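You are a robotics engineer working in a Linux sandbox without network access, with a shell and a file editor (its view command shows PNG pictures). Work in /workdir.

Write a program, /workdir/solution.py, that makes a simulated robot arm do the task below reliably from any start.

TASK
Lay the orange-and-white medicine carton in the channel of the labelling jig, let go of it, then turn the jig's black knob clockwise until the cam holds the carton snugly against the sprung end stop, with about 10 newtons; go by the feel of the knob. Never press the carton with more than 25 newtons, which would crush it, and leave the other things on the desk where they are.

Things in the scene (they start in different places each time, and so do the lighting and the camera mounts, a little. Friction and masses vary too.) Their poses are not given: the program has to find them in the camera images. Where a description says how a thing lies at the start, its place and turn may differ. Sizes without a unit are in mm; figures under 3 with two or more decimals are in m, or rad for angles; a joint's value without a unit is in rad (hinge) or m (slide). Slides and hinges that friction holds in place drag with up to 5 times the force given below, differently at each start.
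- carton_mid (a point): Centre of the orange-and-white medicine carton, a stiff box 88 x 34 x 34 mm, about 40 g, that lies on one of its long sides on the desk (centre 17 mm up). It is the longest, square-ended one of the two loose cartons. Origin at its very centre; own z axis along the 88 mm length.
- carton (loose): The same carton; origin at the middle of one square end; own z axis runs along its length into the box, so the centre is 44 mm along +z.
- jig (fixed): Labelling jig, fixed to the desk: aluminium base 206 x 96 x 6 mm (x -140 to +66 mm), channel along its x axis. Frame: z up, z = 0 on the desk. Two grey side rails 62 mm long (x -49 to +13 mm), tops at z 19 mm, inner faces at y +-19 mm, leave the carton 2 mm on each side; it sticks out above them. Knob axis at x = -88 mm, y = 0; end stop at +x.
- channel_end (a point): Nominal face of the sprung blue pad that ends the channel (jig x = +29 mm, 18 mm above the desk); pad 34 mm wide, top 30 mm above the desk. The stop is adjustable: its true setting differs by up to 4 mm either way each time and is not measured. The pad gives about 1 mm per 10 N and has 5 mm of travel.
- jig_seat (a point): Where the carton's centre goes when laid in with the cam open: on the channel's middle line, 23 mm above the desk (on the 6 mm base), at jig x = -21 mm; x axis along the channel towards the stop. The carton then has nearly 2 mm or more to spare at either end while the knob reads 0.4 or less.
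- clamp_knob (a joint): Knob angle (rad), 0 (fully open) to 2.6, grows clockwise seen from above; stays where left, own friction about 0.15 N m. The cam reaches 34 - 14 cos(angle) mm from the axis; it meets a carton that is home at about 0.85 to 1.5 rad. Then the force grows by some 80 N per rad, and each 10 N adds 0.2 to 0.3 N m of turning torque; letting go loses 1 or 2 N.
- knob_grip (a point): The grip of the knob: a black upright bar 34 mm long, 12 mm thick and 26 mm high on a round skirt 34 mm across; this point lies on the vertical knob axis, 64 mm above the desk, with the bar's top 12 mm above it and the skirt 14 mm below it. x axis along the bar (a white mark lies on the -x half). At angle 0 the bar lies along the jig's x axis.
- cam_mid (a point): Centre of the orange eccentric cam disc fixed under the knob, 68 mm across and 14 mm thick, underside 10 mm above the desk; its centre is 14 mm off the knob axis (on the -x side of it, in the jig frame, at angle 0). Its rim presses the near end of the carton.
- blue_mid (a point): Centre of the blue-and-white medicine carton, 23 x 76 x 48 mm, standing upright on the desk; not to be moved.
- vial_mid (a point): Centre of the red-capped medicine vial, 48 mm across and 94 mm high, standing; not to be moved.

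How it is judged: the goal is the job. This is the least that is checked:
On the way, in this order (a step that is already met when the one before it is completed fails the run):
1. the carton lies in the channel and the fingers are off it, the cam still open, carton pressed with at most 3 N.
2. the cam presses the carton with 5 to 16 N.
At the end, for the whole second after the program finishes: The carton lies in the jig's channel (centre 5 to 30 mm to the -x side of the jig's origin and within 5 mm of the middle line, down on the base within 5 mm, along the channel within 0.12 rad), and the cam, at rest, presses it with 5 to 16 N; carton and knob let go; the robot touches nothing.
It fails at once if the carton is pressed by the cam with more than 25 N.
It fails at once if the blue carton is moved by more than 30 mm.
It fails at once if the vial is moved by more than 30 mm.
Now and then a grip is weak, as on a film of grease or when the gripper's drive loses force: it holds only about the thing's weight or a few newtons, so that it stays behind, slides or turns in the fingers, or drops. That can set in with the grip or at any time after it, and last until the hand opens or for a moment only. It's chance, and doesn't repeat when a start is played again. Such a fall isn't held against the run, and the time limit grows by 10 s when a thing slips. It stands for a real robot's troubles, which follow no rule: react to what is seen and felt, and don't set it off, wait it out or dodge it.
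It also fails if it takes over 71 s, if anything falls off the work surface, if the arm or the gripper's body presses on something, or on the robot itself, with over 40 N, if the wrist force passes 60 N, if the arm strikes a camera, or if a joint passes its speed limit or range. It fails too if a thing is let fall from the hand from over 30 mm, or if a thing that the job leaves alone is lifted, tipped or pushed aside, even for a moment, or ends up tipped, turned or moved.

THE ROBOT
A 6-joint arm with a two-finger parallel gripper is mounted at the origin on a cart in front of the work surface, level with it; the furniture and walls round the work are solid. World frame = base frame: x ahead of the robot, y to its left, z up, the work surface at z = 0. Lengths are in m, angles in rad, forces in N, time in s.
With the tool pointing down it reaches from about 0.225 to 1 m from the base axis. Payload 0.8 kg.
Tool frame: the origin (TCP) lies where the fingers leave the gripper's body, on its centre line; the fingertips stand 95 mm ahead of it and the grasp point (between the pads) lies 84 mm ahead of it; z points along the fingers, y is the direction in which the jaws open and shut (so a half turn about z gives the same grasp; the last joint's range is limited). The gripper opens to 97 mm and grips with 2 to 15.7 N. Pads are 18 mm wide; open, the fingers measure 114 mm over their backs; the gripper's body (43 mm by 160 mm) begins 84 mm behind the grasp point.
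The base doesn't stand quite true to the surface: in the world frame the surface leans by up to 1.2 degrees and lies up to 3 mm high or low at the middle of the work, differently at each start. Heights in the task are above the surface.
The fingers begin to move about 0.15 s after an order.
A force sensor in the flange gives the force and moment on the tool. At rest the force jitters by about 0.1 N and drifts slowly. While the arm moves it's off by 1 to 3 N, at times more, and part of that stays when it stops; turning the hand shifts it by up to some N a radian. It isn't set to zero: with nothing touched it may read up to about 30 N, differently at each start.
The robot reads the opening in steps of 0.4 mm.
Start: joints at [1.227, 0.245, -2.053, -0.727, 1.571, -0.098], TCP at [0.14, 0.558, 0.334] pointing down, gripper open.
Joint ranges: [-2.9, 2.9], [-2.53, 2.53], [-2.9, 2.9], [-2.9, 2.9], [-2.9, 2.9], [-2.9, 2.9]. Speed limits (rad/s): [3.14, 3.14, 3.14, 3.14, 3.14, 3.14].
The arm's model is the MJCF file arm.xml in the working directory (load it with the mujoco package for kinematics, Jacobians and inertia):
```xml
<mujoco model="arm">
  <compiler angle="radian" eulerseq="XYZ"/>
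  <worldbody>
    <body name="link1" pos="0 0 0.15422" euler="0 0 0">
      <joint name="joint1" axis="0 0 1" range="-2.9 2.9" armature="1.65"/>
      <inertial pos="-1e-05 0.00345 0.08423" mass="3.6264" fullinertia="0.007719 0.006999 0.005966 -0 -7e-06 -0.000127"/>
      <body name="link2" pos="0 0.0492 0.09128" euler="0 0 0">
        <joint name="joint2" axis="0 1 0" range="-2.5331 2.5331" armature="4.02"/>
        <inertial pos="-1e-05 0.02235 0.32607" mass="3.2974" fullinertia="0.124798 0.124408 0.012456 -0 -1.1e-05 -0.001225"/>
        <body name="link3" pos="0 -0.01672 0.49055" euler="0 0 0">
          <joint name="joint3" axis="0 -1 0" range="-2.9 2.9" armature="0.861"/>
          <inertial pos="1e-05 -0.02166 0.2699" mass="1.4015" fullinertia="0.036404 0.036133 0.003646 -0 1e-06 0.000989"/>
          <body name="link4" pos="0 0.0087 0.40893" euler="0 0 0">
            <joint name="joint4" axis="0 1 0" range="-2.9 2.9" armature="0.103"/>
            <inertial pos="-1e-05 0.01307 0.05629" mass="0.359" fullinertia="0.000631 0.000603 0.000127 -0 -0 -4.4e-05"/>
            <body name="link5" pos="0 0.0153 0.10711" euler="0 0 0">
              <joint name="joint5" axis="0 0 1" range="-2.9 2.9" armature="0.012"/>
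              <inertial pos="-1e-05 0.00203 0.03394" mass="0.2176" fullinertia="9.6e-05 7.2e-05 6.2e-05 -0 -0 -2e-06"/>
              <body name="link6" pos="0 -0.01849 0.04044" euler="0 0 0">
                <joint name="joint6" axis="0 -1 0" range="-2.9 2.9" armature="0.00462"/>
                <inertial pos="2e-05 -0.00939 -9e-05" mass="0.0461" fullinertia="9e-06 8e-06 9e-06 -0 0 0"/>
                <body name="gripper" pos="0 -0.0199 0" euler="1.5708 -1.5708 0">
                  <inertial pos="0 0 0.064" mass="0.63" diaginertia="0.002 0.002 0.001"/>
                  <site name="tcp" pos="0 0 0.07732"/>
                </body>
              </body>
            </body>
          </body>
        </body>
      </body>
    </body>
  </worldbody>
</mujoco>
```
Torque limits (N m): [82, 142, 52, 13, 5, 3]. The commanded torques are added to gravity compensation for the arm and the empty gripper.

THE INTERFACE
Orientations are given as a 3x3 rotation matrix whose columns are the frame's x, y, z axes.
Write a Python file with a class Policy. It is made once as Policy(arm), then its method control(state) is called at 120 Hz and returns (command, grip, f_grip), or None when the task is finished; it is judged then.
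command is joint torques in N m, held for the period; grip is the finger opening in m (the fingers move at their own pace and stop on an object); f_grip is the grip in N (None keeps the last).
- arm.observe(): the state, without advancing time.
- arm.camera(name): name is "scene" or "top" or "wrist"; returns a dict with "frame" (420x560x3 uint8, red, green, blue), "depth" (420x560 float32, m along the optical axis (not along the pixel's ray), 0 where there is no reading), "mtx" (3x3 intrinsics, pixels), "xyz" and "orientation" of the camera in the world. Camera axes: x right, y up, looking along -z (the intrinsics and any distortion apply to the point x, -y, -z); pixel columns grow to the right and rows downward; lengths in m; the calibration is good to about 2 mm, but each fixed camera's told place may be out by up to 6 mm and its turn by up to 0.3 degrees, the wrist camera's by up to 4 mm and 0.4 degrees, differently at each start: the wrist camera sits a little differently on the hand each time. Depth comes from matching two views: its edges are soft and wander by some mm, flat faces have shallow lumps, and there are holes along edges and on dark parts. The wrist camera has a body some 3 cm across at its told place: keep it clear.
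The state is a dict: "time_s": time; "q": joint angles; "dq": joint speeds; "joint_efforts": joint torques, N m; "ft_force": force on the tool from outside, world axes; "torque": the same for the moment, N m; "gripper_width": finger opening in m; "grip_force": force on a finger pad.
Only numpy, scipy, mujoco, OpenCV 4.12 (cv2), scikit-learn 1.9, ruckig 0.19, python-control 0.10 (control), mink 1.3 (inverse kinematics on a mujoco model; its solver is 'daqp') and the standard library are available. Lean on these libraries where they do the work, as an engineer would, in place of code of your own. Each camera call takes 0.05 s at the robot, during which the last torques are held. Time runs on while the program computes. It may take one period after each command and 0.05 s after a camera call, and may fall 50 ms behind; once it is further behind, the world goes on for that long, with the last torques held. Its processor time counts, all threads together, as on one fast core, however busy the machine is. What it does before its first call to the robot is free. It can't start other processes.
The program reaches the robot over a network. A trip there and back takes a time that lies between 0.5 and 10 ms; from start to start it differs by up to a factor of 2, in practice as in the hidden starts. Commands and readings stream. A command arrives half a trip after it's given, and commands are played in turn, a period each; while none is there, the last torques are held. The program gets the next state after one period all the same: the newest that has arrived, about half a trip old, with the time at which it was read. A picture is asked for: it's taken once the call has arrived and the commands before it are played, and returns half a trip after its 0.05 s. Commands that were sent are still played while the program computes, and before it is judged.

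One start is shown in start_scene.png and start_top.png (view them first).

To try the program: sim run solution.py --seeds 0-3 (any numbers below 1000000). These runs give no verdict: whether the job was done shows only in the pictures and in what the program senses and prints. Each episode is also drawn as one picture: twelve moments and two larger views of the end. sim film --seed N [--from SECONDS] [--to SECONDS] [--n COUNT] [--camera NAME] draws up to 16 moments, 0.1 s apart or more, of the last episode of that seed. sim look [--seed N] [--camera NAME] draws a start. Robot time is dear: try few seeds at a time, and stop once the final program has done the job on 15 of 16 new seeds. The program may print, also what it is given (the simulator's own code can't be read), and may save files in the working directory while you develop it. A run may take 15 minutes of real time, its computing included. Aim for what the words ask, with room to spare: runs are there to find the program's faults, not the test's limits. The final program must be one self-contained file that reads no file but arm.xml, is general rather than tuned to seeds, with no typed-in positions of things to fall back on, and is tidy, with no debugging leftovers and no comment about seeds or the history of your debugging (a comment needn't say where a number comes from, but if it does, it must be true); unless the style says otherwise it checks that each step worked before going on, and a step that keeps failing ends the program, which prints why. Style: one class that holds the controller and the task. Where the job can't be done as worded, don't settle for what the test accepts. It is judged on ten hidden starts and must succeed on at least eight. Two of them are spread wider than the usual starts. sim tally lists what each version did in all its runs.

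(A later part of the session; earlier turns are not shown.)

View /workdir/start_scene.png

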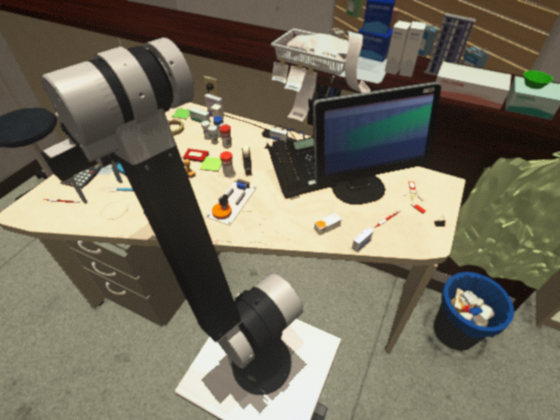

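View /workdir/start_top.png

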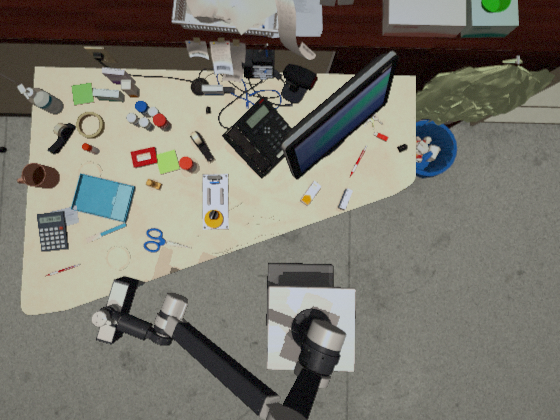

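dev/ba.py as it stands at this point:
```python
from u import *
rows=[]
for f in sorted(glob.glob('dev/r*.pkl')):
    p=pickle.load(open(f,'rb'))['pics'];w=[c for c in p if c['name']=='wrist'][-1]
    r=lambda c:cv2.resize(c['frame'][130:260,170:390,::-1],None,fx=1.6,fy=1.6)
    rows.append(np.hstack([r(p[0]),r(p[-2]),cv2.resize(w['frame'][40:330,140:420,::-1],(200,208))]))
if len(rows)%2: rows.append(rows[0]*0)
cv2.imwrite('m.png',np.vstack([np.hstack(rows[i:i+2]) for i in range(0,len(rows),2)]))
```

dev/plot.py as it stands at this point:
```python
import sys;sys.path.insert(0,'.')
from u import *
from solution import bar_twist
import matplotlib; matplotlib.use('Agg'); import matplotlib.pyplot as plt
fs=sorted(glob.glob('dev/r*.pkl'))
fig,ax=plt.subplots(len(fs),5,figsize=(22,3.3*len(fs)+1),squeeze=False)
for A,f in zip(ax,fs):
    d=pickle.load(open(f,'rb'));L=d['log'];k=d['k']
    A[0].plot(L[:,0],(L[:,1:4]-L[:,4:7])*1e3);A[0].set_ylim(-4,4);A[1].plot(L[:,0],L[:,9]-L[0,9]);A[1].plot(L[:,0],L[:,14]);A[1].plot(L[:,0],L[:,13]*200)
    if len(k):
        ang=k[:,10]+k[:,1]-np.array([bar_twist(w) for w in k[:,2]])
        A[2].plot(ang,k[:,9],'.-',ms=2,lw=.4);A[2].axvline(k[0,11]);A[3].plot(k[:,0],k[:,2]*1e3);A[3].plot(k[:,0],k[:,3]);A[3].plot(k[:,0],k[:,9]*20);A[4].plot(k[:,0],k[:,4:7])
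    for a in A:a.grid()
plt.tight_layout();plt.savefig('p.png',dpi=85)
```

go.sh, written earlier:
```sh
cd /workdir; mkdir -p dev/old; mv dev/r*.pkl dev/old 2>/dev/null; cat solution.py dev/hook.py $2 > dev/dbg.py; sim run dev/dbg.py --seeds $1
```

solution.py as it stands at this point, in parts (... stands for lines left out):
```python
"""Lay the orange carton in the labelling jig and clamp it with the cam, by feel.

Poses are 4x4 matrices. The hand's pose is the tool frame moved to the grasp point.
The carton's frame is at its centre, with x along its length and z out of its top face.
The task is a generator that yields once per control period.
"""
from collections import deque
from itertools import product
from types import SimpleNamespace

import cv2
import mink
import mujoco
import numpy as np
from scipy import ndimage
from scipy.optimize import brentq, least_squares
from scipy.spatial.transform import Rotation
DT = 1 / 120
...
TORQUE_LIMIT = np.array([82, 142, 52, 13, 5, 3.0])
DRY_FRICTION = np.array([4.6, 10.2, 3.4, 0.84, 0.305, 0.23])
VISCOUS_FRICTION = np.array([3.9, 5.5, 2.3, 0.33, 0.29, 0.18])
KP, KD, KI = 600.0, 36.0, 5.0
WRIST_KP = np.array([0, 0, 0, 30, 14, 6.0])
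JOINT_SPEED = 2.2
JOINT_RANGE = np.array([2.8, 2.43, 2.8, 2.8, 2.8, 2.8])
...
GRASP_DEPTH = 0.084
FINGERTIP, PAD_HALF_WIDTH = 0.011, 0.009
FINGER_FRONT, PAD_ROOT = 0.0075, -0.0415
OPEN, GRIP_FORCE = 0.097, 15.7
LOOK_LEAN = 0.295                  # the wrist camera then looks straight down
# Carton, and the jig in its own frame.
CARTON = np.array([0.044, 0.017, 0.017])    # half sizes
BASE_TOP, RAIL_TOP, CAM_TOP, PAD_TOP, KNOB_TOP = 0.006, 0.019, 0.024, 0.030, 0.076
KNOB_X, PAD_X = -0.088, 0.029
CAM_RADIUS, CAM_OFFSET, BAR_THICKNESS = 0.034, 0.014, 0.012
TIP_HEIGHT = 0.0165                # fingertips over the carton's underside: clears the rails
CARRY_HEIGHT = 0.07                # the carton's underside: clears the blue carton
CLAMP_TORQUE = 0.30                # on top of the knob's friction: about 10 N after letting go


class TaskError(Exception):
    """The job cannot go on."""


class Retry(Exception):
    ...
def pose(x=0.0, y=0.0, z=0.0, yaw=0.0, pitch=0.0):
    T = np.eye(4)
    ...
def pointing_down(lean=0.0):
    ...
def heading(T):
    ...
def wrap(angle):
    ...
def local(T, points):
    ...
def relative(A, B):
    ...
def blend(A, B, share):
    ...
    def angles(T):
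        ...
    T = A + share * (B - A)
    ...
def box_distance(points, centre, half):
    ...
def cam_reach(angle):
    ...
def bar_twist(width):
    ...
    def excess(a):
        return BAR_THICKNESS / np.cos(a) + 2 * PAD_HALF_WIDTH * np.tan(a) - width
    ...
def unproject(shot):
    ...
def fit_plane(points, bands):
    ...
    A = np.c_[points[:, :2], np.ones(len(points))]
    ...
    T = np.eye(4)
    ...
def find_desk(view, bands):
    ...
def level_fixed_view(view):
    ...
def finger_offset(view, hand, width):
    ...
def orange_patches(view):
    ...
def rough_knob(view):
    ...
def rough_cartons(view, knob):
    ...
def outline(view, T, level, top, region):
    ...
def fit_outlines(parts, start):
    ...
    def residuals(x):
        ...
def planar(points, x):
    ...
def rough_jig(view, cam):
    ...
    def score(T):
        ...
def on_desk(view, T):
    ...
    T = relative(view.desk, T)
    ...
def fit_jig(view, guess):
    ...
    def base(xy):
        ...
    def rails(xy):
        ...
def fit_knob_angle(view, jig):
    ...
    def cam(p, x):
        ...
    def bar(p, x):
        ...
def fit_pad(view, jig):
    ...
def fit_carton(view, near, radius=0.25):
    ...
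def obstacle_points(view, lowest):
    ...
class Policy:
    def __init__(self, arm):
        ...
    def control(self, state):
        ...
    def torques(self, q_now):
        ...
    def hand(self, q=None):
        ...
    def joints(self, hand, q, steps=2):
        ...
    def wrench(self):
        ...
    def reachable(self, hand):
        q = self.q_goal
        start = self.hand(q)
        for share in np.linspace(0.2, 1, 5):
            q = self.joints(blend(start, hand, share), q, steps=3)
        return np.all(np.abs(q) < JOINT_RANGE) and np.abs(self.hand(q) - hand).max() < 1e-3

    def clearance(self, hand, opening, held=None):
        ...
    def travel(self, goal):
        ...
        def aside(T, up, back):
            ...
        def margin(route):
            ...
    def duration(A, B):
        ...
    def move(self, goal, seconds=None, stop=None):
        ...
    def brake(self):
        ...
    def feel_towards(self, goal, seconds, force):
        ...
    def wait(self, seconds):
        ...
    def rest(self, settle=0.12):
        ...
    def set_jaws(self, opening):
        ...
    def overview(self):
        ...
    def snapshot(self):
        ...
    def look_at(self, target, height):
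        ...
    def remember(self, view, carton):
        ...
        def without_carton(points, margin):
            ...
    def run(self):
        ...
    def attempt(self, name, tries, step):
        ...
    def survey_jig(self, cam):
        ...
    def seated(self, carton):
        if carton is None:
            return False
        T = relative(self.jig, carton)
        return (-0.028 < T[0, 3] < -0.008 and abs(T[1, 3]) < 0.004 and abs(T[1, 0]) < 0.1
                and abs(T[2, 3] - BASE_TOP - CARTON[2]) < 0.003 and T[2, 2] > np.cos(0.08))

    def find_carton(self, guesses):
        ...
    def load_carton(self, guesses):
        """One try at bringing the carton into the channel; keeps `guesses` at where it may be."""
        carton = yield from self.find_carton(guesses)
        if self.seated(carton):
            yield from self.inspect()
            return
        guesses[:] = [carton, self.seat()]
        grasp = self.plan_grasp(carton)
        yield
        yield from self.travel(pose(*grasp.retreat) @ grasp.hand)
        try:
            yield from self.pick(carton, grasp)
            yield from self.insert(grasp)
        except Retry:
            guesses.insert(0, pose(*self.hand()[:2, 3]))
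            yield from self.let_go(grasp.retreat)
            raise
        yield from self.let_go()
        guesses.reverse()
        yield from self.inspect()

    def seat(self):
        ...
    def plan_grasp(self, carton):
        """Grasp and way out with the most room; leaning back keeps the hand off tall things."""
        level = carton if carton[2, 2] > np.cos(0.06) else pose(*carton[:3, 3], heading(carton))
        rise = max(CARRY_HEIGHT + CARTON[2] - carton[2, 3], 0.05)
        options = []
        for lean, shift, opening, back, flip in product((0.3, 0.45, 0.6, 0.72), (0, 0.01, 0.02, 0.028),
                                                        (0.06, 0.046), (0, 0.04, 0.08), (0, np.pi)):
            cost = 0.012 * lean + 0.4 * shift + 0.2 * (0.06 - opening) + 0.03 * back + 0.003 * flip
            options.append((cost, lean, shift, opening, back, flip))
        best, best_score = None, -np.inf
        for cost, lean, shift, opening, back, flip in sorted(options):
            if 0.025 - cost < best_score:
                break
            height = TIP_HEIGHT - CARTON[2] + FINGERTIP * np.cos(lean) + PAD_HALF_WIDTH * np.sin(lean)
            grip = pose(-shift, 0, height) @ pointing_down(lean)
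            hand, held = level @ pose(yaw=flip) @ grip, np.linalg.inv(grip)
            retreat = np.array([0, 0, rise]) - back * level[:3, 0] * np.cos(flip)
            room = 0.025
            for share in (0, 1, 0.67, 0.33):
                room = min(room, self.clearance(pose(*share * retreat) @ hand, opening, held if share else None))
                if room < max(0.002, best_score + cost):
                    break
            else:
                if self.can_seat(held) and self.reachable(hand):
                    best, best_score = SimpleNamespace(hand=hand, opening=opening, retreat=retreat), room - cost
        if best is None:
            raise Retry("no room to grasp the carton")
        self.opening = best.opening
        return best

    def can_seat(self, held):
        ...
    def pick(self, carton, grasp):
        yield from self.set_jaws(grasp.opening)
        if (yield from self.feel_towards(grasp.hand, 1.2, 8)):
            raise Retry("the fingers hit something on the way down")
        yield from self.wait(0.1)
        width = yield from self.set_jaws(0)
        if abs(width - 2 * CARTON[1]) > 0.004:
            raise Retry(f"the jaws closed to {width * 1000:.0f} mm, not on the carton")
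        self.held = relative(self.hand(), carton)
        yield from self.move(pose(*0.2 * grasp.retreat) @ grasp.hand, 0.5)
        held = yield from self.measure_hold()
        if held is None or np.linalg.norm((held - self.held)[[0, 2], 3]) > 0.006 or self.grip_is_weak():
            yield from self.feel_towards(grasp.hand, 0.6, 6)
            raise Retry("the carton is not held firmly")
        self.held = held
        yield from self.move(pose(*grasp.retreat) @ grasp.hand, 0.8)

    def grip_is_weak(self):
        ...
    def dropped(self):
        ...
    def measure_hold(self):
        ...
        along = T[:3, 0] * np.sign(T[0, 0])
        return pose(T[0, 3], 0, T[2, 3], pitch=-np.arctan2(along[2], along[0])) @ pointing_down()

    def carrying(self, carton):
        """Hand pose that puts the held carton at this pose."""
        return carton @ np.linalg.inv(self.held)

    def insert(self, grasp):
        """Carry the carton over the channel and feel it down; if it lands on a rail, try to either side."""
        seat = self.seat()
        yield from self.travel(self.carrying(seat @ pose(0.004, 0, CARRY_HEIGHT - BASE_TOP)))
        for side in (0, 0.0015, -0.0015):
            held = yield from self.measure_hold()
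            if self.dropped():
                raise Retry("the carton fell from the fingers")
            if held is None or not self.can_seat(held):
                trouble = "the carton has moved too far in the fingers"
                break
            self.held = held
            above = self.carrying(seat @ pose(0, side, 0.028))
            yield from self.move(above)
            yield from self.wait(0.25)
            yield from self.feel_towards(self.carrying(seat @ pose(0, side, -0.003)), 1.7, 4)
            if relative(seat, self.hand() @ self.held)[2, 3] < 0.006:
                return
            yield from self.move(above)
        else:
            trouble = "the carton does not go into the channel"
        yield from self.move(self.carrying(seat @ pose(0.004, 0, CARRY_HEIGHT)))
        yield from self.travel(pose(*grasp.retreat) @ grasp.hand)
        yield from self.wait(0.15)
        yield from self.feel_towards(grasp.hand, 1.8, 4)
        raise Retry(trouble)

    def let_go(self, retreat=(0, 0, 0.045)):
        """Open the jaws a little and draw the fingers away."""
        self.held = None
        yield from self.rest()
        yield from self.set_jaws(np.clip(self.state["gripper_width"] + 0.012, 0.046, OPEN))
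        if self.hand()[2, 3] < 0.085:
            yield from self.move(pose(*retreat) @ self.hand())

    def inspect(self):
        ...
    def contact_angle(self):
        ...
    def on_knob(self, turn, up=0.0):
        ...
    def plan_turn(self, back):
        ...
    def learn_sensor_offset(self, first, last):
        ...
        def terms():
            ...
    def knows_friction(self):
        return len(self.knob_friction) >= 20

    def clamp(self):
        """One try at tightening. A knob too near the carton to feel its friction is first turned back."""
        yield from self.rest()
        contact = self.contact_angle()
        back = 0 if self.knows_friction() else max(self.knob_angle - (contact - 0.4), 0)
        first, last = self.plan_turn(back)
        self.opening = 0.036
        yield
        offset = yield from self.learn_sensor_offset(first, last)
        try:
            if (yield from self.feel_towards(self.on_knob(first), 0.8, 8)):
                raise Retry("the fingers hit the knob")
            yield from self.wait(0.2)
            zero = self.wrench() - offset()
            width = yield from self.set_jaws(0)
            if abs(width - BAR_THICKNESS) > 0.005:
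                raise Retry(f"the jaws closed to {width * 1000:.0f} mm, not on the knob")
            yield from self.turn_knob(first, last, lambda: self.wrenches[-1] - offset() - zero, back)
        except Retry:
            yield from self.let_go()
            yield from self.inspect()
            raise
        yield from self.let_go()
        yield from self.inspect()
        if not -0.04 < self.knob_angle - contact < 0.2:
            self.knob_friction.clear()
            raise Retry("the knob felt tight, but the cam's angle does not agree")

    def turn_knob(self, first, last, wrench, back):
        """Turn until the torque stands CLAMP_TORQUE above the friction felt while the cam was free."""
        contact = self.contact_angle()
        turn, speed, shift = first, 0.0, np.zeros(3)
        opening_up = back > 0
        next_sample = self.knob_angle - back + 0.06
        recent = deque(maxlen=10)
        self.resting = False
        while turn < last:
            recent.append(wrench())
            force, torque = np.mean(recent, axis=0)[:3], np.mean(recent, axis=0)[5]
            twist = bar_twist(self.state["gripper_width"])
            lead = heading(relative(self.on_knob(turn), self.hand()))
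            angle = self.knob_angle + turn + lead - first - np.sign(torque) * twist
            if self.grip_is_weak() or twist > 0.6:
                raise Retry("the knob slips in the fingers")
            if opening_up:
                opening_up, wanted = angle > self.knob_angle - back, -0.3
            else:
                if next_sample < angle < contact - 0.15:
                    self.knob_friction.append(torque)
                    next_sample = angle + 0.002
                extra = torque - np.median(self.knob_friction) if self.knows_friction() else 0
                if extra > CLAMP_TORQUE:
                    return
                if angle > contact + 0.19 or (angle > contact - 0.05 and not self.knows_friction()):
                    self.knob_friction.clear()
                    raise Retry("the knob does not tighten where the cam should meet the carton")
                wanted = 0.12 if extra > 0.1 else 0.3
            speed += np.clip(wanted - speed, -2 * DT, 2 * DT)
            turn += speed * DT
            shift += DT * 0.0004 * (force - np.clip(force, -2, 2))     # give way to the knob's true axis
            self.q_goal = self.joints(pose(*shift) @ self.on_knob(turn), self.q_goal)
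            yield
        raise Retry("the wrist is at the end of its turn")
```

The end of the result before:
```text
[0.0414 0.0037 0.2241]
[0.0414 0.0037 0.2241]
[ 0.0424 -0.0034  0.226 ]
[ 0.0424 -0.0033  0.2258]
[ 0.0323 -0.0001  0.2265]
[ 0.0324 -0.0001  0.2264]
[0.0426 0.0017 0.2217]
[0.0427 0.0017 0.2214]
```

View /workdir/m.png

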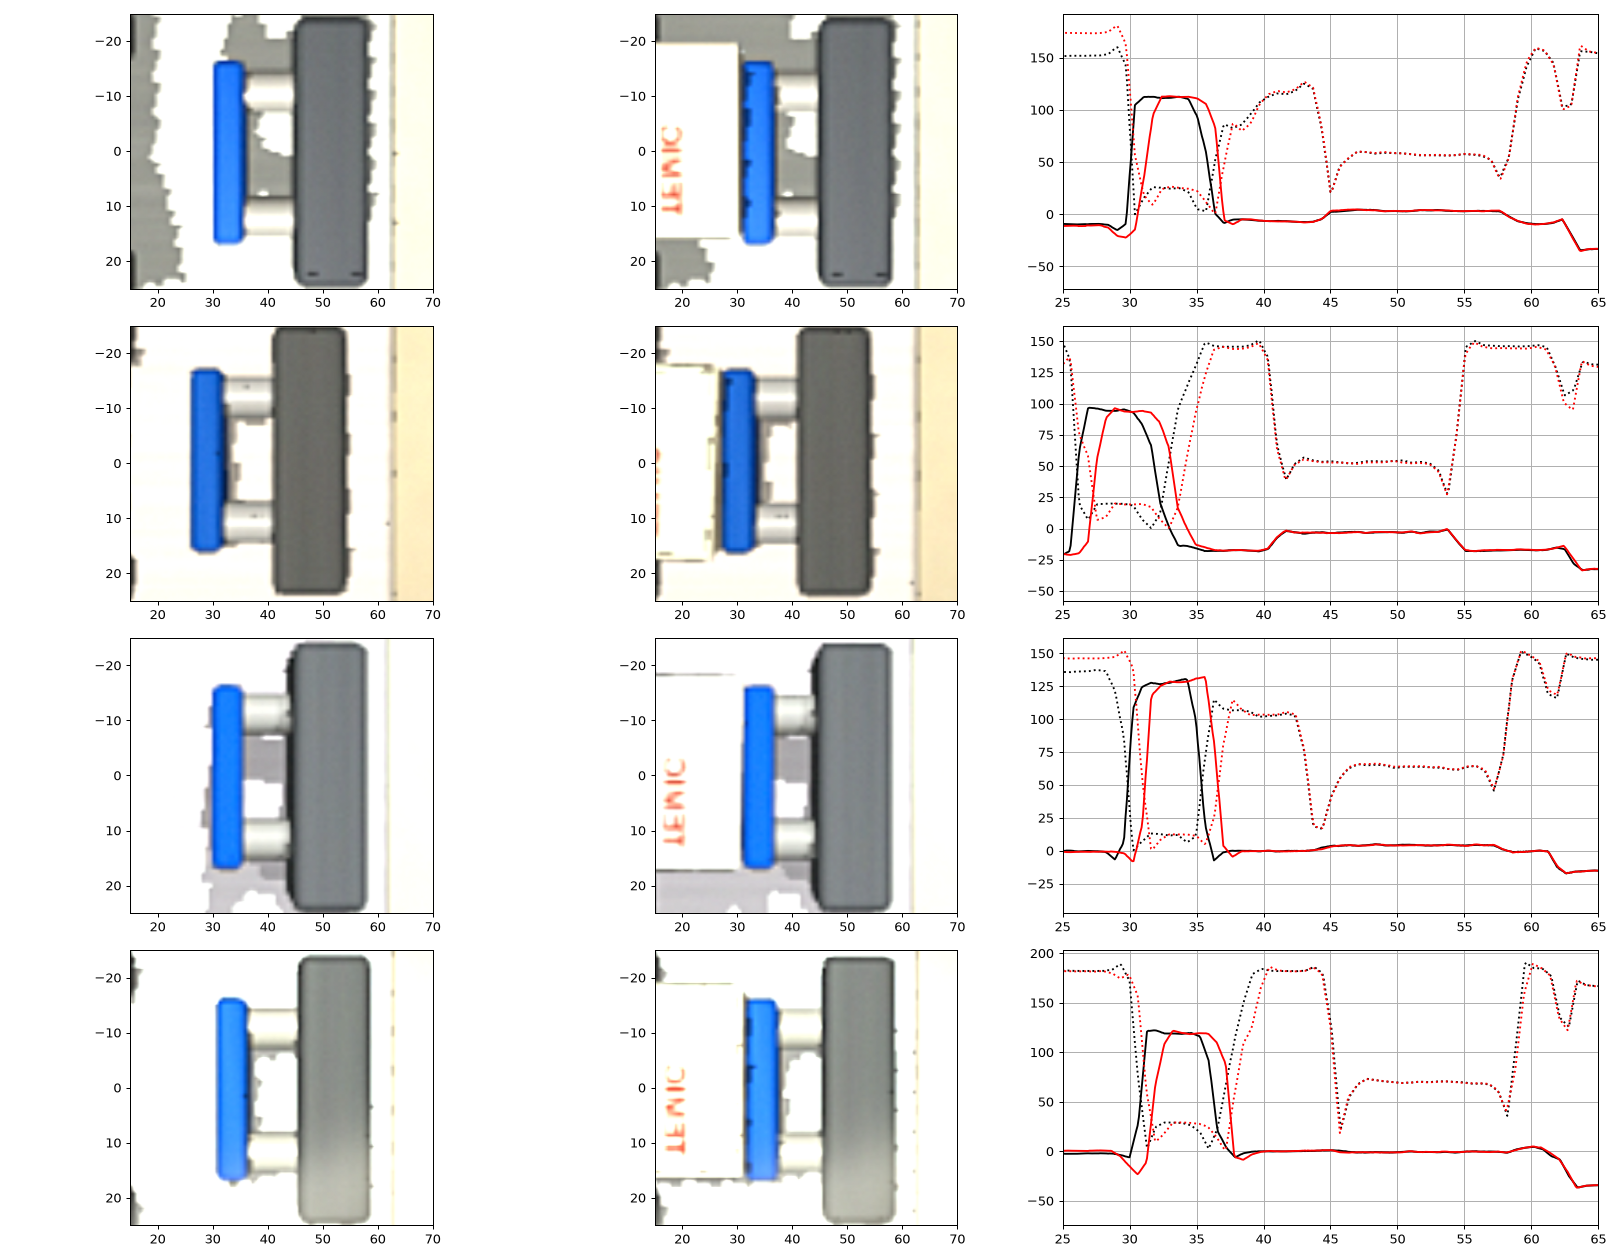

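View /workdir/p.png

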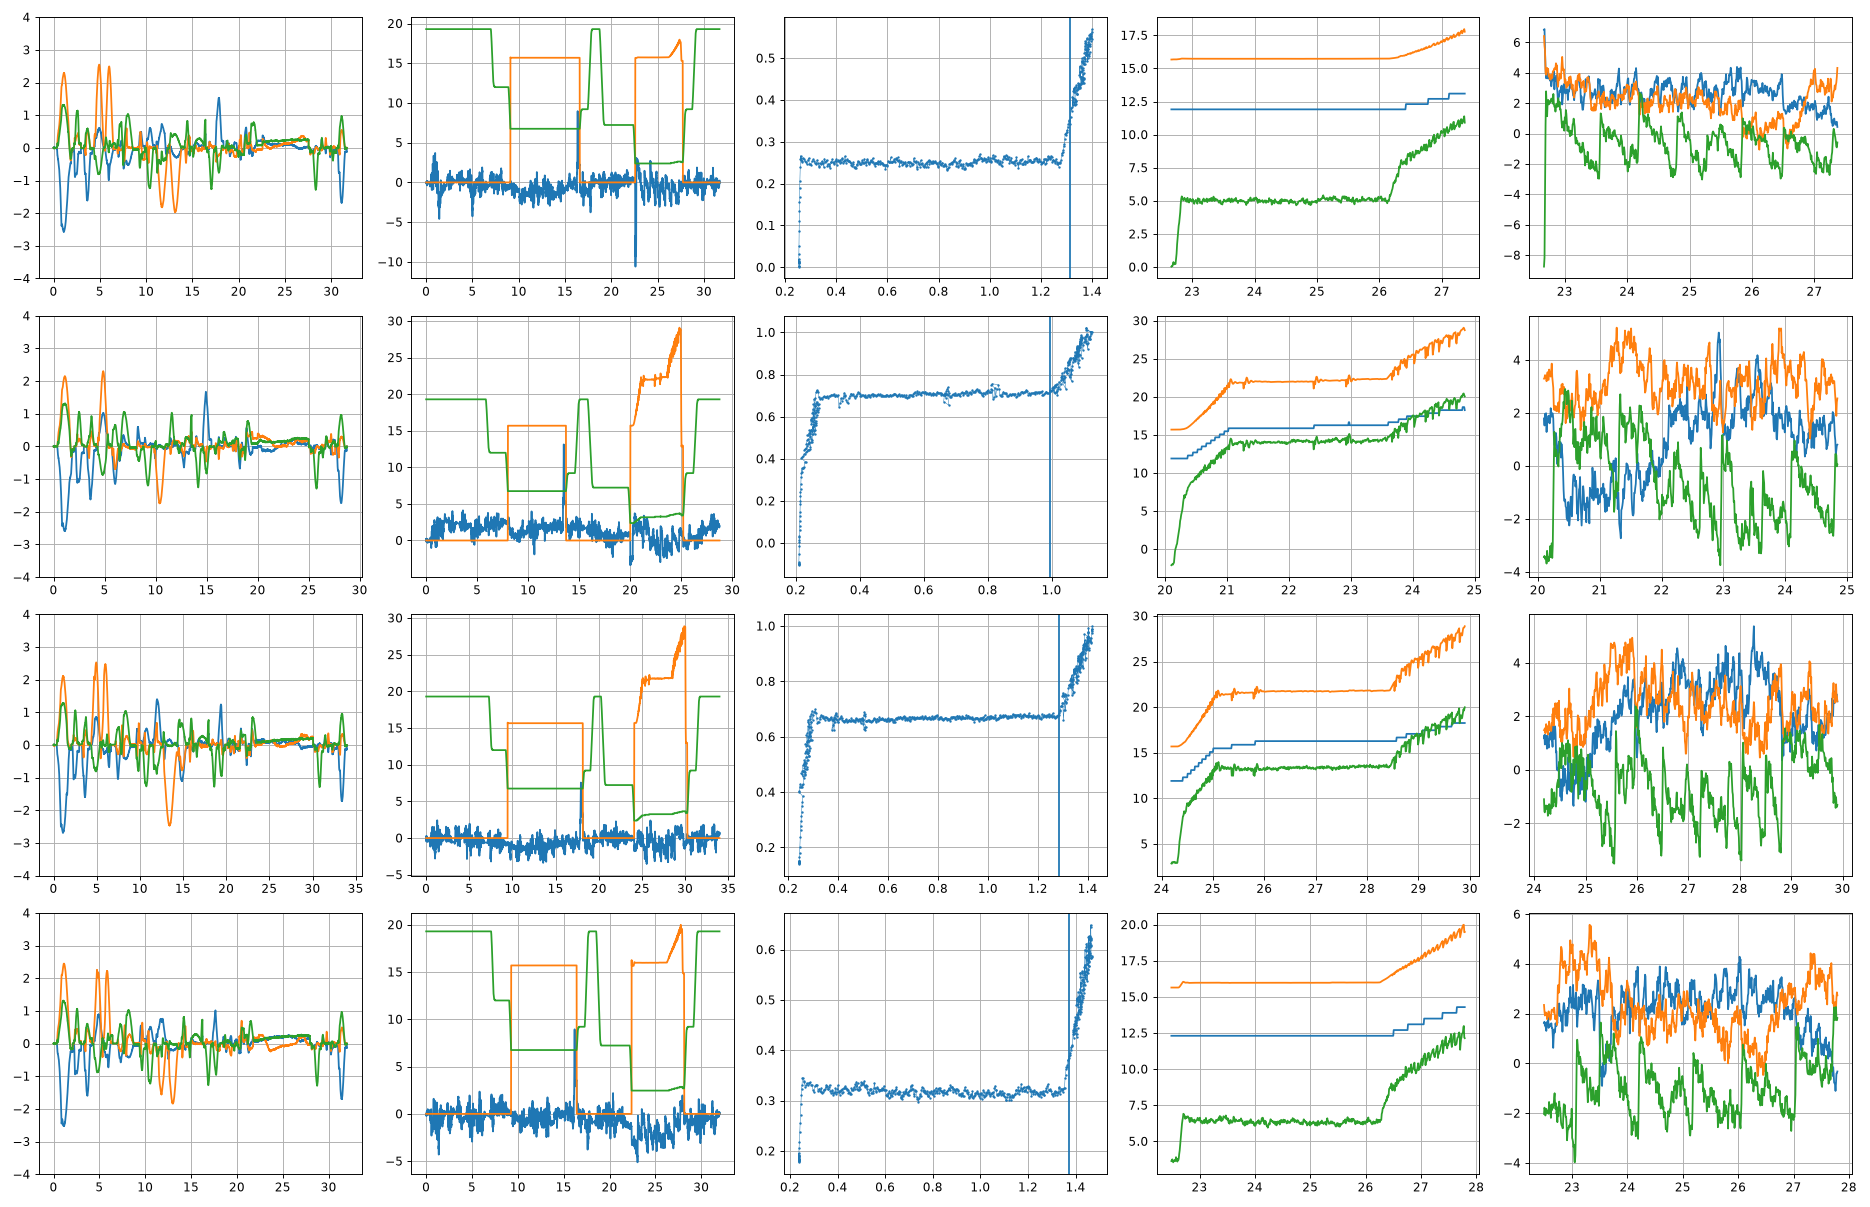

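```bash
cd /workdir; python - <<'E'
s=open('solution.py').read()
def rep(a,b):
    global s
    assert s.count(a)==1,(s.count(a),a)
    s=s.replace(a,b)
def between(a,b,new):
    global s
    i=s.index(a);j=s.index(b,i) if b else len(s)
    s=s[:i]+new+s[j:]
rep("CLAMP_TORQUE = 0.30","CLAMP_TORQUE = 0.29")
rep("2 * PAD_HALF_WIDTH * np.tan(a)","2 * FINGER_FRONT * np.tan(a)")
rep("from itertools import product","from contextlib import suppress\nfrom itertools import product")
rep("""            yield from self.insert(grasp)
        except Retry:
            guesses.insert(0, pose(*self.hand()[:2, 3]))
            yield from self.let_go(grasp.retreat)
            raise
""","""            yield from self.insert()
        except Retry:
            if self.held is not None and not self.dropped():
                with suppress(Retry):
                    yield from self.put_back(grasp)
            hand = self.hand()
            if np.linalg.norm(hand[:3, 3] - grasp.hand[:3, 3]) < 0.03:
                yield from self.let_go(grasp.retreat)
            else:
                guesses.insert(0, pose(*hand[:2, 3]))
                yield from self.let_go()
            raise
""")
rep("""            yield from self.feel_towards(grasp.hand, 0.6, 6)
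""","")
between("    def insert(","    def let_go(",'''    def insert(self):
        """Carry the carton over the channel and feel it down; if it lands on a rail, try to either side."""
        seat = self.seat()
        yield from self.travel(self.carrying(seat @ pose(0.004, 0, CARRY_HEIGHT - BASE_TOP)))
        for side in (0, 0.002, -0.002):
            held = yield from self.measure_hold()
            if self.dropped():
                raise Retry("the carton fell from the fingers")
            if held is None or not self.can_seat(held):
                raise Retry("the carton has moved too far in the fingers")
            self.held = held
            above = self.carrying(seat @ pose(0, side, 0.028))
            yield from self.move(above)
            yield from self.wait(0.25)
            yield from self.feel_towards(self.carrying(seat @ pose(0, side, -0.003)), 1.7, 4)
            if relative(seat, self.hand() @ self.held)[2, 3] < 0.006:
                return
            yield from self.move(above)
        raise Retry("the carton does not go into the channel")

    def put_back(self, grasp):
        """Lower the carton where it was picked up."""
        above, hand = pose(*grasp.retreat) @ grasp.hand, self.hand()
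        if np.linalg.norm(hand[:3, 3] - grasp.hand[:3, 3]) > 0.03:
            yield from self.move(pose(z=max(above[2, 3] - hand[2, 3], 0) + 0.01) @ hand)
            yield from self.travel(above)
            yield from self.wait(0.15)
        yield from self.feel_towards(grasp.hand, 2 * self.duration(self.hand(), grasp.hand), 5)

''')
rep("""        except Retry:
            yield from self.let_go()
            yield from self.inspect()
            raise
        yield from self.let_go()
        yield from self.inspect()
        if not -0.04""","""        except Retry:
            yield from self.leave_knob()
            raise
        yield from self.leave_knob()
        if not -0.04""")
rep("    def turn_knob(","""    def leave_knob(self):
        yield from self.let_go()
        yield from self.attempt("checking the jig", 2, self.inspect)

    def turn_knob(""")
open('solution.py','w').write(s)
E
cat > dev/f1.py <<'E'

_Q=Policy
MODE=0
class Policy(_Q):
    fired=0;k=0;t0=None
    def control(s,st):
        r=super().control(st)
        if r is None: return r
        tau,g,f=r;t=st['time_s']
        if s.held is not None and s.t0 is None:
            d=np.linalg.norm((s.hand()@s.held-s.seat())[:2,3])
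            if (MODE==0 and d<.17) or (MODE==1 and d<.012): s.t0=t;s.say('INJECT drop')
        if s.t0 and t<s.t0+.2: g=.04
        if s.klog and s.k==0 and ((MODE==0 and s.klog[-1][9]>np.median(s.knob_friction or [9])+.15) or (MODE==2 and len(s.klog)>30)): s.k=1;s.say('INJECT weak')
        if s.k==1:
            f=2.
            if g>.02:s.k=2
        return tau,g,f
    def survey_jig(s,c):
        yield from super().survey_jig(c)
        if MODE==2: s.jig=s.jig@pose(0,.0032)
E
sh dev/go.sh 7 dev/f1.py; mkdir -p dev/k; mv dev/r*.pkl dev/k; sed -i 's/^MODE=0/MODE=1/' dev/f1.py; sh dev/go.sh 8 dev/f1.py; mv dev/r*.pkl dev/k;sed -i 's/^MODE=1/MODE=2/' dev/f1.py; sh dev/go.sh 14 dev/f1.py; mv dev/k/* dev; python dev/ba.py; python dev/plot.py
```

View /workdir/m.png

```text
seed 7: ran (25.92 s, 0.85 s of it while the program computed)
  peaks (forces smoothed over 0.04 s; joint_speed as a share of its limit): {'wrist_N': 5.41, 'joint_speed': 0.57}
  printed:
    3.0 jig [0.4674 0.2694 0.0046] yaw -0.093 pad 29.6 knob 0.23 contact 1.254 camerr [ 0.9084 -0.4856 -0.5006]
    5.0 grasp [ 0.5027 -0.0122  0.0162] yaw -0.26 lean 0.45 open 0.060 clr 0.027 flip -0.0 shift -0.000 [-0.0386  0.0105  0.0708] cpu 0.03
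    8.0 hold (array([-5.4,  0. , 12.3]), np.float64(0.435)) was [-5.7  0.  12. ] 0.435 w 0.033745 15.7
    9.9 INJECT drop
    11.2 s, laying the carton in: the carton fell from the fingers
    12.0 seated False [  3.7 -53.   21. ] [1.     0.0005 0.0043] [-0.0039 -0.3621  0.9321]
    12.0 grasp [0.466  0.216  0.0249] yaw -0.09 lean 0.30 open 0.060 clr 0.018 flip 0.0 shift 0.000 [-0.0398  0.0037  0.0621] cpu 0.05
    15.6 s, laying the carton in: the jaws closed to 39 mm, not on the carton
    16.4 seated False [  4.3 -51.8  21.8] [ 1.     -0.0009 -0.0005] [ 0.0001 -0.4379  0.899 ]
    16.4 grasp [0.4668 0.2171 0.0256] yaw -0.09 lean 0.30 open 0.060 clr 0.018 flip 0.0 shift 0.000 [-0.0398  0.0038  0.0614] cpu 0.04
    19.9 s, laying the carton in: the jaws closed to 39 mm, not on the carton
    20.7 seated False [  4.9 -51.9  21.7] [ 1.      0.0009 -0.0014] [ 0.0017 -0.4385  0.8987]
    20.7 grasp [0.4674 0.2169 0.0255] yaw -0.09 lean 0.30 open 0.060 clr 0.017 flip 0.0 shift 0.000 [-0.0398  0.0037  0.0615] cpu 0.05
    24.3 s, laying the carton in: the jaws closed to 39 mm, not on the carton
    Giving up: laying the carton in failed 4 times
seed 7 drawn, picture: /workdir/pics/film_14_7.png
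1 run
seed 8: ran (29.82 s, 0.78 s of it while the program computed)
  peaks (forces smoothed over 0.04 s; joint_speed as a share of its limit): {'wrist_N': 14.4, 'joint_speed': 0.69}
  printed:
    2.9 jig [0.4586 0.3603 0.0005] yaw -0.042 pad 29.3 knob 0.33 contact 1.226 camerr [-0.0163 -0.7852 -0.397 ]
    5.3 grasp [ 0.5245 -0.1908  0.0168] yaw -0.49 lean 0.29 open 0.060 clr 0.040 flip 0.0 shift -0.000 [0.     0.     0.0702] cpu 0.00
    8.5 hold (array([-3.6,  0. , 12. ]), np.float64(0.294)) was [-3.7 -0.1 12.1] 0.295 w 0.033745 15.7
    12.9 INJECT drop
    13.4 hold None was [-3.6  0.  12. ] 0.294 w 0.025011 0.0
    14.0 s, laying the carton in: the carton fell from the fingers
    14.8 seated True [-17.   -1.9  21.7] [ 1.      0.0022 -0.0011] [0.0011 0.0002 1.    ]
    15.5 seated True [-17.1  -1.5  21.7] [1.     0.0062 0.0001] [-0.     -0.0028  1.    ]
    15.5 knob 0.341 past contact -0.885
    20.4 turn 0.34108151659559777 2.025860650475393
    25.4 friction 0.407 n 263 w 0.0155
    28.3 seated True [-13.4  -2.   21.8] [ 1.      0.0027 -0.0025] [ 0.0025 -0.0002  1.    ]
    28.3 knob 1.309 past contact 0.083
    Done: carton clamped, knob at 1.31 rad.
seed 8 drawn, picture: /workdir/pics/film_15_8.png
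1 run
seed 14: ran (62.68 s, 1.47 s of it while the program computed)
  peaks (forces smoothed over 0.04 s; joint_speed as a share of its limit): {'wrist_N': 21.1, 'joint_speed': 0.69}
  printed:
    2.9 jig [ 0.4259  0.3705 -0.0007] yaw 0.252 pad 30.5 knob 0.30 contact 1.315 camerr [-1.0815  1.7841  0.0513]
    5.1 grasp [ 0.5513 -0.0492  0.0193] yaw 0.36 lean 0.46 open 0.060 clr 0.031 flip 0.0 shift 0.000 [0.     0.     0.0677] cpu 0.02
    8.3 hold (array([-5.7,  0. , 12.1]), np.float64(0.434)) was [-5.7 -0.1 12. ] 0.435 w 0.033745 15.7
    12.9 hold (array([-5.8,  0. , 12. ]), np.float64(0.435)) was [-5.7  0.  12.1] 0.434 w 0.033745 15.7
    14.8 feel True short by [ 0.6  0.8 14.6]
    15.3 hold (array([-5.7,  0. , 12.1]), np.float64(0.434)) was [-5.8  0.  12. ] 0.435 w 0.033745 15.7
    17.0 feel True short by [ 0.4  0.7 14.7]
    17.6 hold (array([-5.6,  0. , 12.1]), np.float64(0.434)) was [-5.7  0.  12.1] 0.434 w 0.033745 15.7
    19.8 feel True short by [0.3 0.3 1.6]
    21.7 seated True [-17.9  -1.6  21.7] [ 1.     -0.0098 -0.0008] [ 0.0008 -0.0008  1.    ]
    21.7 knob 0.078 past contact -1.237
    27.1 turn 0.078094660061529 2.1149057896126244
    27.3 INJECT weak
    29.4 seated True [-17.7  -1.3  21.7] [ 1.     -0.0091 -0.0004] [ 0.0003 -0.0031  1.    ]
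    29.4 knob 0.082 past contact -1.233
    29.4 s, clamping: the knob slips in the fingers
    34.8 turn 0.0823232568761225 2.1149057896126244
    35.7 friction -0.324 n 20 w 0.0119
    37.9 seated True [-17.8  -1.4  21.7] [ 1.     -0.0071 -0.0021] [ 0.0021 -0.0017  1.    ]
    37.9 knob 0.117 past contact -1.198
    37.9 s, clamping: the knob felt tight, but the cam's angle does not agree
    43.2 turn 0.11724873833679014 2.1149057896126244
    44.1 friction -0.137 n 20 w 0.0119
    46.4 seated True [-17.6  -1.3  21.7] [ 0.9999 -0.0152 -0.0003] [ 0.0003 -0.0012  1.    ]
    46.4 knob 0.132 past contact -1.183
    46.4 s, clamping: the knob felt tight, but the cam's angle does not agree
    51.7 turn 0.13156459671427315 2.114905789612625
    57.6 friction 0.353 n 325 w 0.0155
    60.5 seated False [-12.9  -4.2  21.8] [ 0.9997  0.0232 -0.0007] [ 0.0007 -0.      1.    ]
    60.5 s, checking the jig: the carton does not lie in the channel
    61.2 seated False [-12.7  -4.4  21.7] [ 0.9997  0.0242 -0.0011] [ 0.0011 -0.0006  1.    ]
    61.2 s, checking the jig: the carton does not lie in the channel
    Giving up: checking the jig failed 2 times
seed 14 drawn, picture: /workdir/pics/film_16_14.png
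1 run
```

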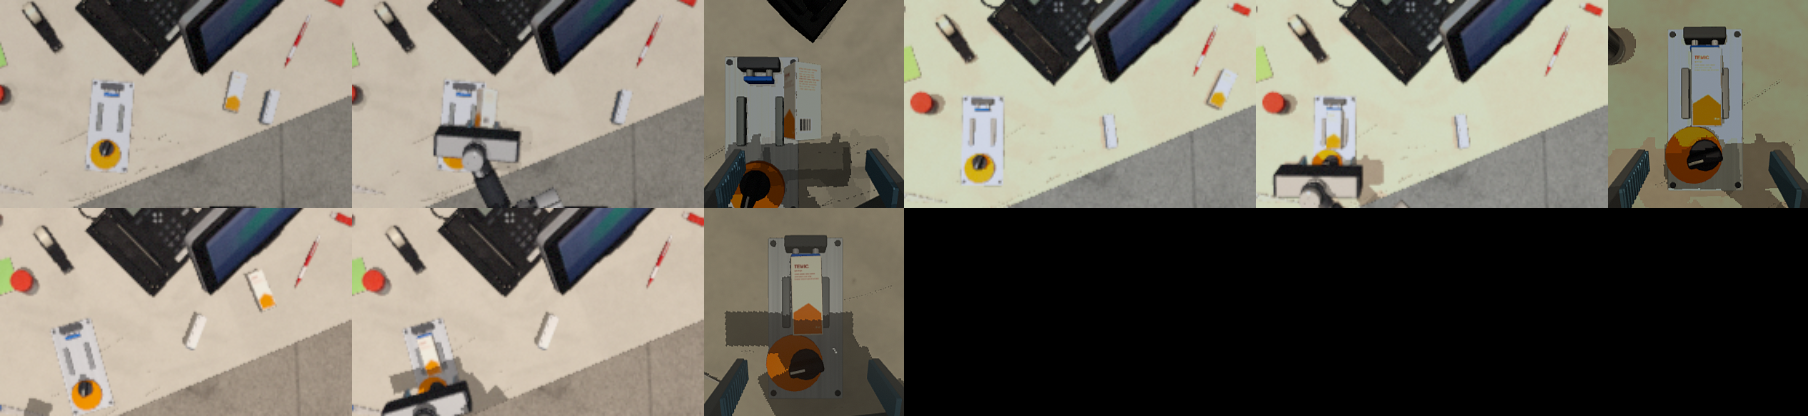

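```bash
cd /workdir; python - <<'E'
s=open('solution.py').read()
def rep(a,b):
    global s
    assert s.count(a)==1,(s.count(a),a)
    s=s.replace(a,b)
rep("""        level = carton if carton[2, 2] > np.cos(0.06) else pose(*carton[:3, 3], heading(carton))
""","""        along = np.array([np.cos(heading(carton)), np.sin(heading(carton)), 0])
        openings = (0.06, 0.046) if carton[2, 2] > np.cos(0.2) else (0.048,)
""")
rep("(0.06, 0.046), (0, 0.04, 0.08)","openings, (0, 0.04, 0.08)")
rep("hand, held = level @","hand, held = carton @")
rep("back * level[:3, 0] * np.cos(flip)","back * along * np.cos(flip)")
rep("""        return np.all(np.abs(q) < JOINT_RANGE) and np.abs(self.hand(q) - hand).max() < 1e-3
""","""        return (np.all(np.abs(q) < JOINT_RANGE) and np.abs(self.hand(q) - hand).max() < 1e-3
                and self.kinematics.data.body("link4").xpos[2] > 0.06)
""")
rep("len(self.knob_friction) >= 20","len(self.knob_friction) >= 40")
rep("self.knob_angle - back + 0.06","self.knob_angle - back + 0.07")
rep("(contact - 0.4), 0)","(contact - 0.45), 0)")
rep("if next_sample < angle < contact - 0.15:","if next_sample < angle < contact - 0.15 and torque > 0.05:")
rep("abs(T[1, 3]) < 0.004","abs(T[1, 3]) < 0.0045")
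open('solution.py','w').write(s)
f=open('dev/f1.py').read()
f=f.replace("(MODE==2 and len(s.klog)>30)): s.k=1;","(MODE==3 and s.klog[-1][1]+s.knob_angle>s.contact_angle()-.1)): s.k=1;MODE==3 and s.knob_friction.clear();").replace("MODE=2","MODE=0")
open('dev/f1.py','w').write(f)
E
sh dev/go.sh 7 dev/f1.py; mv dev/r*.pkl dev/k; sed -i 's/^MODE=0/MODE=3/' dev/f1.py; sh dev/go.sh 14 dev/f1.py; mv dev/k/* dev; python dev/ba.py; python dev/plot.py
```

View /workdir/m.png

```text
seed 7: ran (44.46 s, 1.15 s of it while the program computed)
  peaks (forces smoothed over 0.04 s; joint_speed as a share of its limit): {'wrist_N': 35.84, 'joint_speed': 0.69}
  printed:
    3.0 jig [0.4672 0.2694 0.0045] yaw -0.095 pad 30.2 knob 0.23 contact 1.293 camerr [ 0.9296 -0.3225 -0.5827]
    5.0 grasp [ 0.5026 -0.0121  0.0162] yaw -0.27 lean 0.45 open 0.060 clr 0.027 flip -0.0 shift -0.000 [-0.0386  0.0106  0.0708] cpu 0.04
    8.1 hold (array([-5.4,  0. , 12.3]), np.float64(0.434)) was [-5.7  0.  12. ] 0.435 w 0.033745 15.7
    9.9 INJECT drop
    11.2 s, laying the carton in: the carton fell from the fingers
    12.0 seated False [ -3.6 -56.8  19.9] [ 0.9999 -0.0123 -0.0011] [-0.0021 -0.2609  0.9654]
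    12.0 grasp [0.4581 0.2129 0.0237] yaw -0.11 lean 0.29 open 0.048 clr 0.028 flip -0.1 shift -0.000 [-0.0398  0.0043  0.0633] cpu 0.04
    15.1 hold (array([-2.9,  0. , 12.4]), np.float64(0.297)) was [-3.7 -0.  12.1] 0.295 w 0.033745 15.7
    18.6 hold (array([-3. ,  0. , 12.3]), np.float64(0.297)) was [-2.9  0.  12.4] 0.297 w 0.033745 15.7
    20.9 feel True short by [0.5 0.1 1.9]
    22.9 seated True [-18.4   0.2  21.7] [ 1.      0.0041 -0.0013] [ 0.0013 -0.0008  1.    ]
    22.9 knob 0.235 past contact -1.058
    28.0 turn 0.2351712398854686 2.0931406045696743
    31.8 INJECT weak
    34.6 seated True [-13.1  -1.7  21.7] [1.     0.0012 0.0004] [-0.0004 -0.0001  1.    ]
    34.6 knob 1.343 past contact 0.050
    34.6 s, clamping: the knob slips in the fingers
    39.1 turn 1.3429152610039177 2.1429152610039175
    40.0 friction 0.244 n 331 w 0.0135
    42.9 seated True [-12.8  -2.   21.7] [ 1.     -0.0006 -0.0015] [0.0015 0.0002 1.    ]
    42.9 knob 1.396 past contact 0.103
    Done: carton clamped, knob at 1.40 rad.
seed 7 drawn, picture: /workdir/pics/film_17_7.png
1 run
seed 14: ran (42.16 s, 0.97 s of it while the program computed)
  peaks (forces smoothed over 0.04 s; joint_speed as a share of its limit): {'wrist_N': 23.31, 'joint_speed': 0.69}
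  printed:
    2.9 jig [ 0.4259  0.3705 -0.0007] yaw 0.252 pad 30.5 knob 0.30 contact 1.315 camerr [-1.0815  1.7841  0.0513]
    5.1 grasp [ 0.5513 -0.0492  0.0193] yaw 0.36 lean 0.46 open 0.060 clr 0.031 flip 0.0 shift 0.000 [0.     0.     0.0677] cpu 0.02
    8.3 hold (array([-5.7,  0. , 12.1]), np.float64(0.434)) was [-5.7 -0.1 12. ] 0.435 w 0.033745 15.7
    12.9 hold (array([-5.8,  0. , 12. ]), np.float64(0.434)) was [-5.7  0.  12.1] 0.434 w 0.033745 15.7
    15.3 feel True short by [0.2 0.5 1.7]
    17.2 seated True [-17.5   0.7  21.7] [ 1.     -0.0065 -0.0005] [0.0005 0.0012 1.    ]
    17.2 knob 0.294 past contact -1.021
    22.4 turn 0.2935426211757947 2.1149057896126244
    25.6 INJECT weak
    28.3 seated True [-15.   -0.9  21.8] [ 1.      0.002  -0.0006] [ 0.0006 -0.0004  1.    ]
    28.3 knob 1.205 past contact -0.110
    28.3 s, clamping: the knob slips in the fingers
    32.8 turn 1.2046823151060655 2.1149057896126244
    37.7 friction 0.338 n 83 w 0.0147
    40.6 seated True [-12.9  -1.5  21.8] [ 0.9999  0.0148 -0.0013] [ 0.0013 -0.0017  1.    ]
    40.6 knob 1.379 past contact 0.064
    Done: carton clamped, knob at 1.38 rad.
seed 14 drawn, picture: /workdir/pics/film_18_14.png
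1 run
```

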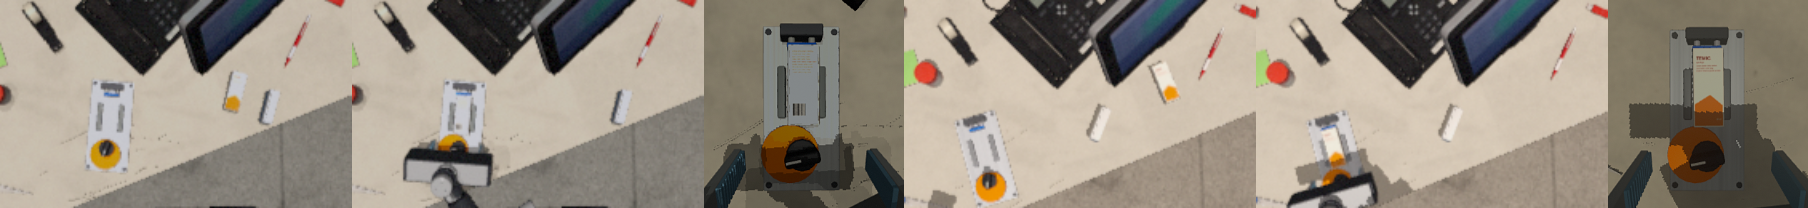

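View /workdir/p.png

```bash
cd /workdir; python - <<'E'
from dev.u import *
for f in sorted(glob.glob('dev/r*.pkl')):
    L=pickle.load(open(f,'rb'))['log'];F=L[:,7:10];d=np.linalg.norm(F[12:]-F[:-12],axis=1);i=d.argmax()+12
    print(L[i-18:i+30:3][:,[0,1,2,3,6,7,8,9,13,14]])
E
```

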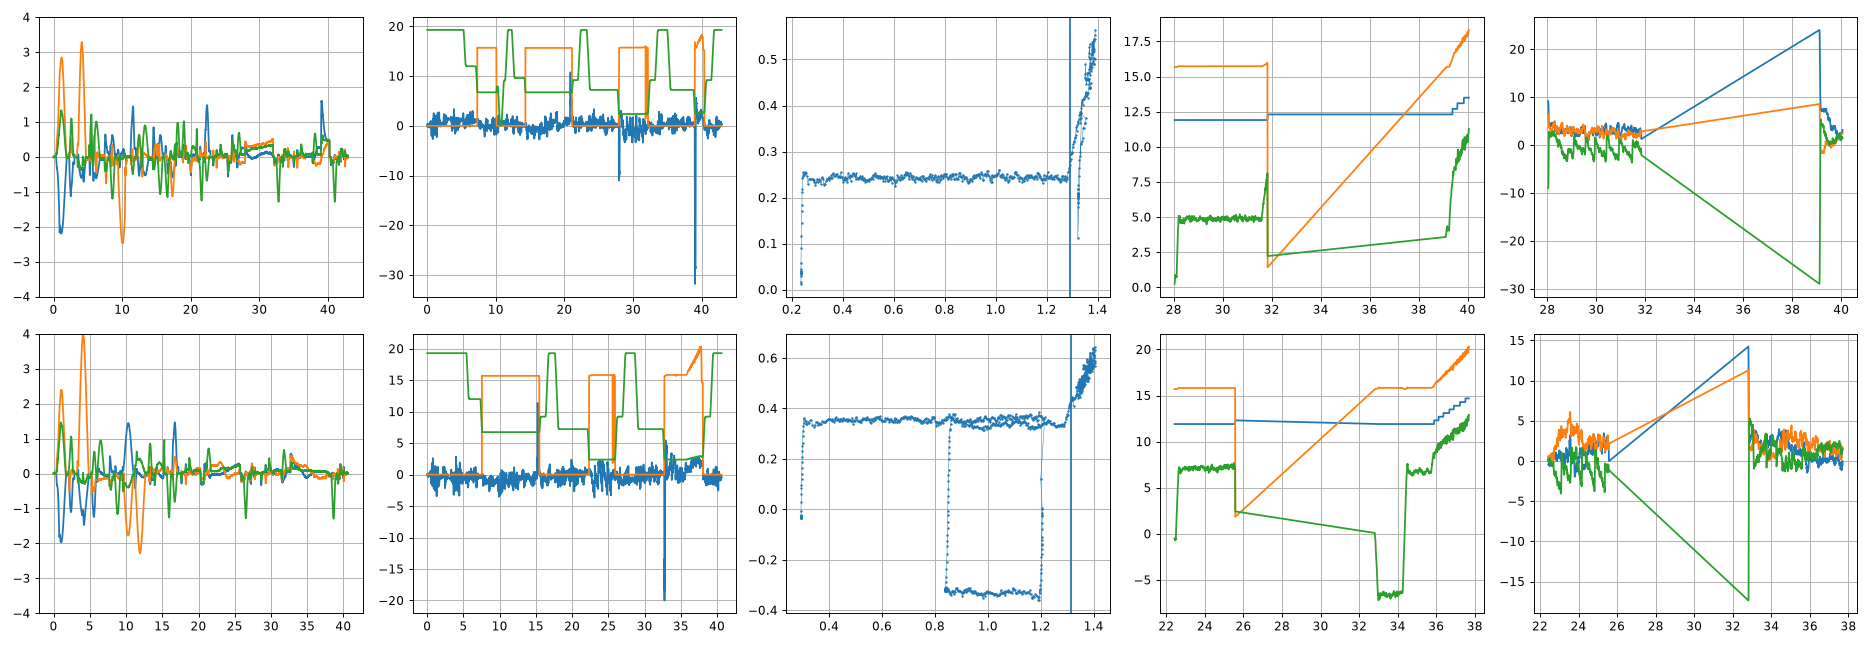

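```text
[[ 38.875    0.3796   0.2767   0.0694   0.0693  -2.6455 -13.2396   1.1776   0.0318   0.    ]
 [ 38.9      0.3796   0.2767   0.0694   0.0693  -2.616  -13.6391   1.3428   0.029    0.    ]
 [ 38.925    0.3796   0.2767   0.0694   0.0693  -2.2957 -13.0902   0.9147   0.0258   0.    ]
 [ 38.95     0.3796   0.2767   0.0694   0.0693  -2.8035 -12.709    0.934    0.0222   0.    ]
 [ 38.975    0.3796   0.2767   0.0694   0.0693  -2.4678 -13.3126   0.9996   0.0187   0.    ]
 [ 39.       0.3798   0.2767   0.0695   0.0693   4.077  -11.4337  -4.3091   0.0151   4.8644]
 [ 39.025    0.3808   0.2768   0.0697   0.0693  29.5725  -2.9524 -28.4278   0.0123  16.8296]
 [ 39.05     0.381    0.2769   0.0697   0.0693  21.4741  -5.3184 -27.5736   0.0123  15.6323]
 [ 39.075    0.3809   0.2769   0.0697   0.0693  21.6023  -4.8749 -27.7047   0.0123  15.6339]
 [ 39.1      0.381    0.2769   0.0697   0.0693  21.2269  -4.6851 -27.4199   0.0123  15.6364]
 [ 39.125    0.3811   0.2769   0.0696   0.0691  15.3462  -8.2842 -15.6839   0.0123  15.6587]
 [ 39.15     0.3812   0.277    0.0695   0.0689   5.9975 -14.0097   2.4477   0.0123  15.6899]
 [ 39.175    0.3812   0.277    0.0695   0.0689   4.9165 -14.9461   5.725    0.0123  15.6952]
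 [ 39.2      0.3812   0.277    0.0695   0.0689   4.5403 -14.9821   5.7247   0.0123  15.6952]
 [ 39.225    0.3812   0.277    0.0695   0.0689   4.6973 -15.0462   5.633    0.0123  15.6947]
 [ 39.25     0.3813   0.277    0.0695   0.0689   4.8453 -15.0345   5.3423   0.0123  15.7048]]
[[ 32.6917   0.3402   0.349    0.0638   0.0637   6.158    6.0275  -2.3618   0.0151   0.    ]
 [ 32.7167   0.3407   0.3494   0.064    0.0637  20.4195  18.0316 -19.8927   0.0119  14.205 ]
 [ 32.7417   0.3407   0.3493   0.064    0.0637  20.7161  17.955  -22.4001   0.0119  15.6864]
 [ 32.7667   0.3407   0.3493   0.064    0.0637  20.2539  17.3303 -20.8272   0.0119  15.6874]
 [ 32.7917   0.3407   0.3493   0.0639   0.0637  20.1197  17.0263 -20.0672   0.0119  15.6884]
 [ 32.8167   0.3407   0.3493   0.0639   0.0636  18.7358  15.6595 -19.3871   0.0119  15.6878]
 [ 32.8417   0.3408   0.3495   0.0638   0.0635   8.6337   7.4976   2.5007   0.0119  15.7101]
 [ 32.8667   0.3408   0.3495   0.0638   0.0635   8.4409   7.5755   2.8164   0.0119  15.7165]
 [ 32.8917   0.3408   0.3495   0.0638   0.0635   8.4843   7.602    3.0078   0.0119  15.722 ]
 [ 32.9167   0.3408   0.3495   0.0638   0.0635   8.6245   7.3365   2.7374   0.0119  15.7337]
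 [ 32.9417   0.3409   0.3495   0.0638   0.0636   9.1865   7.472    2.2163   0.0119  15.7593]
 [ 32.9667   0.3409   0.3495   0.0638   0.0636   9.1962   7.3248   2.3366   0.0119  15.8073]
 [ 32.9917   0.3409   0.3495   0.0638   0.0636   9.7206   7.623    1.7495   0.0119  15.8447]
 [ 33.0167   0.3409   0.3495   0.0638   0.0636   9.0188   7.9208   1.2518   0.0119  15.8669]
 [ 33.0417   0.3409   0.3495   0.0638   0.0637   8.9312   8.544    2.2758   0.0119  15.8397]
 [ 33.0667   0.3408   0.3494   0.0638   0.0637   9.9009   9.0117  -0.4875   0.0119  15.8472]]
```

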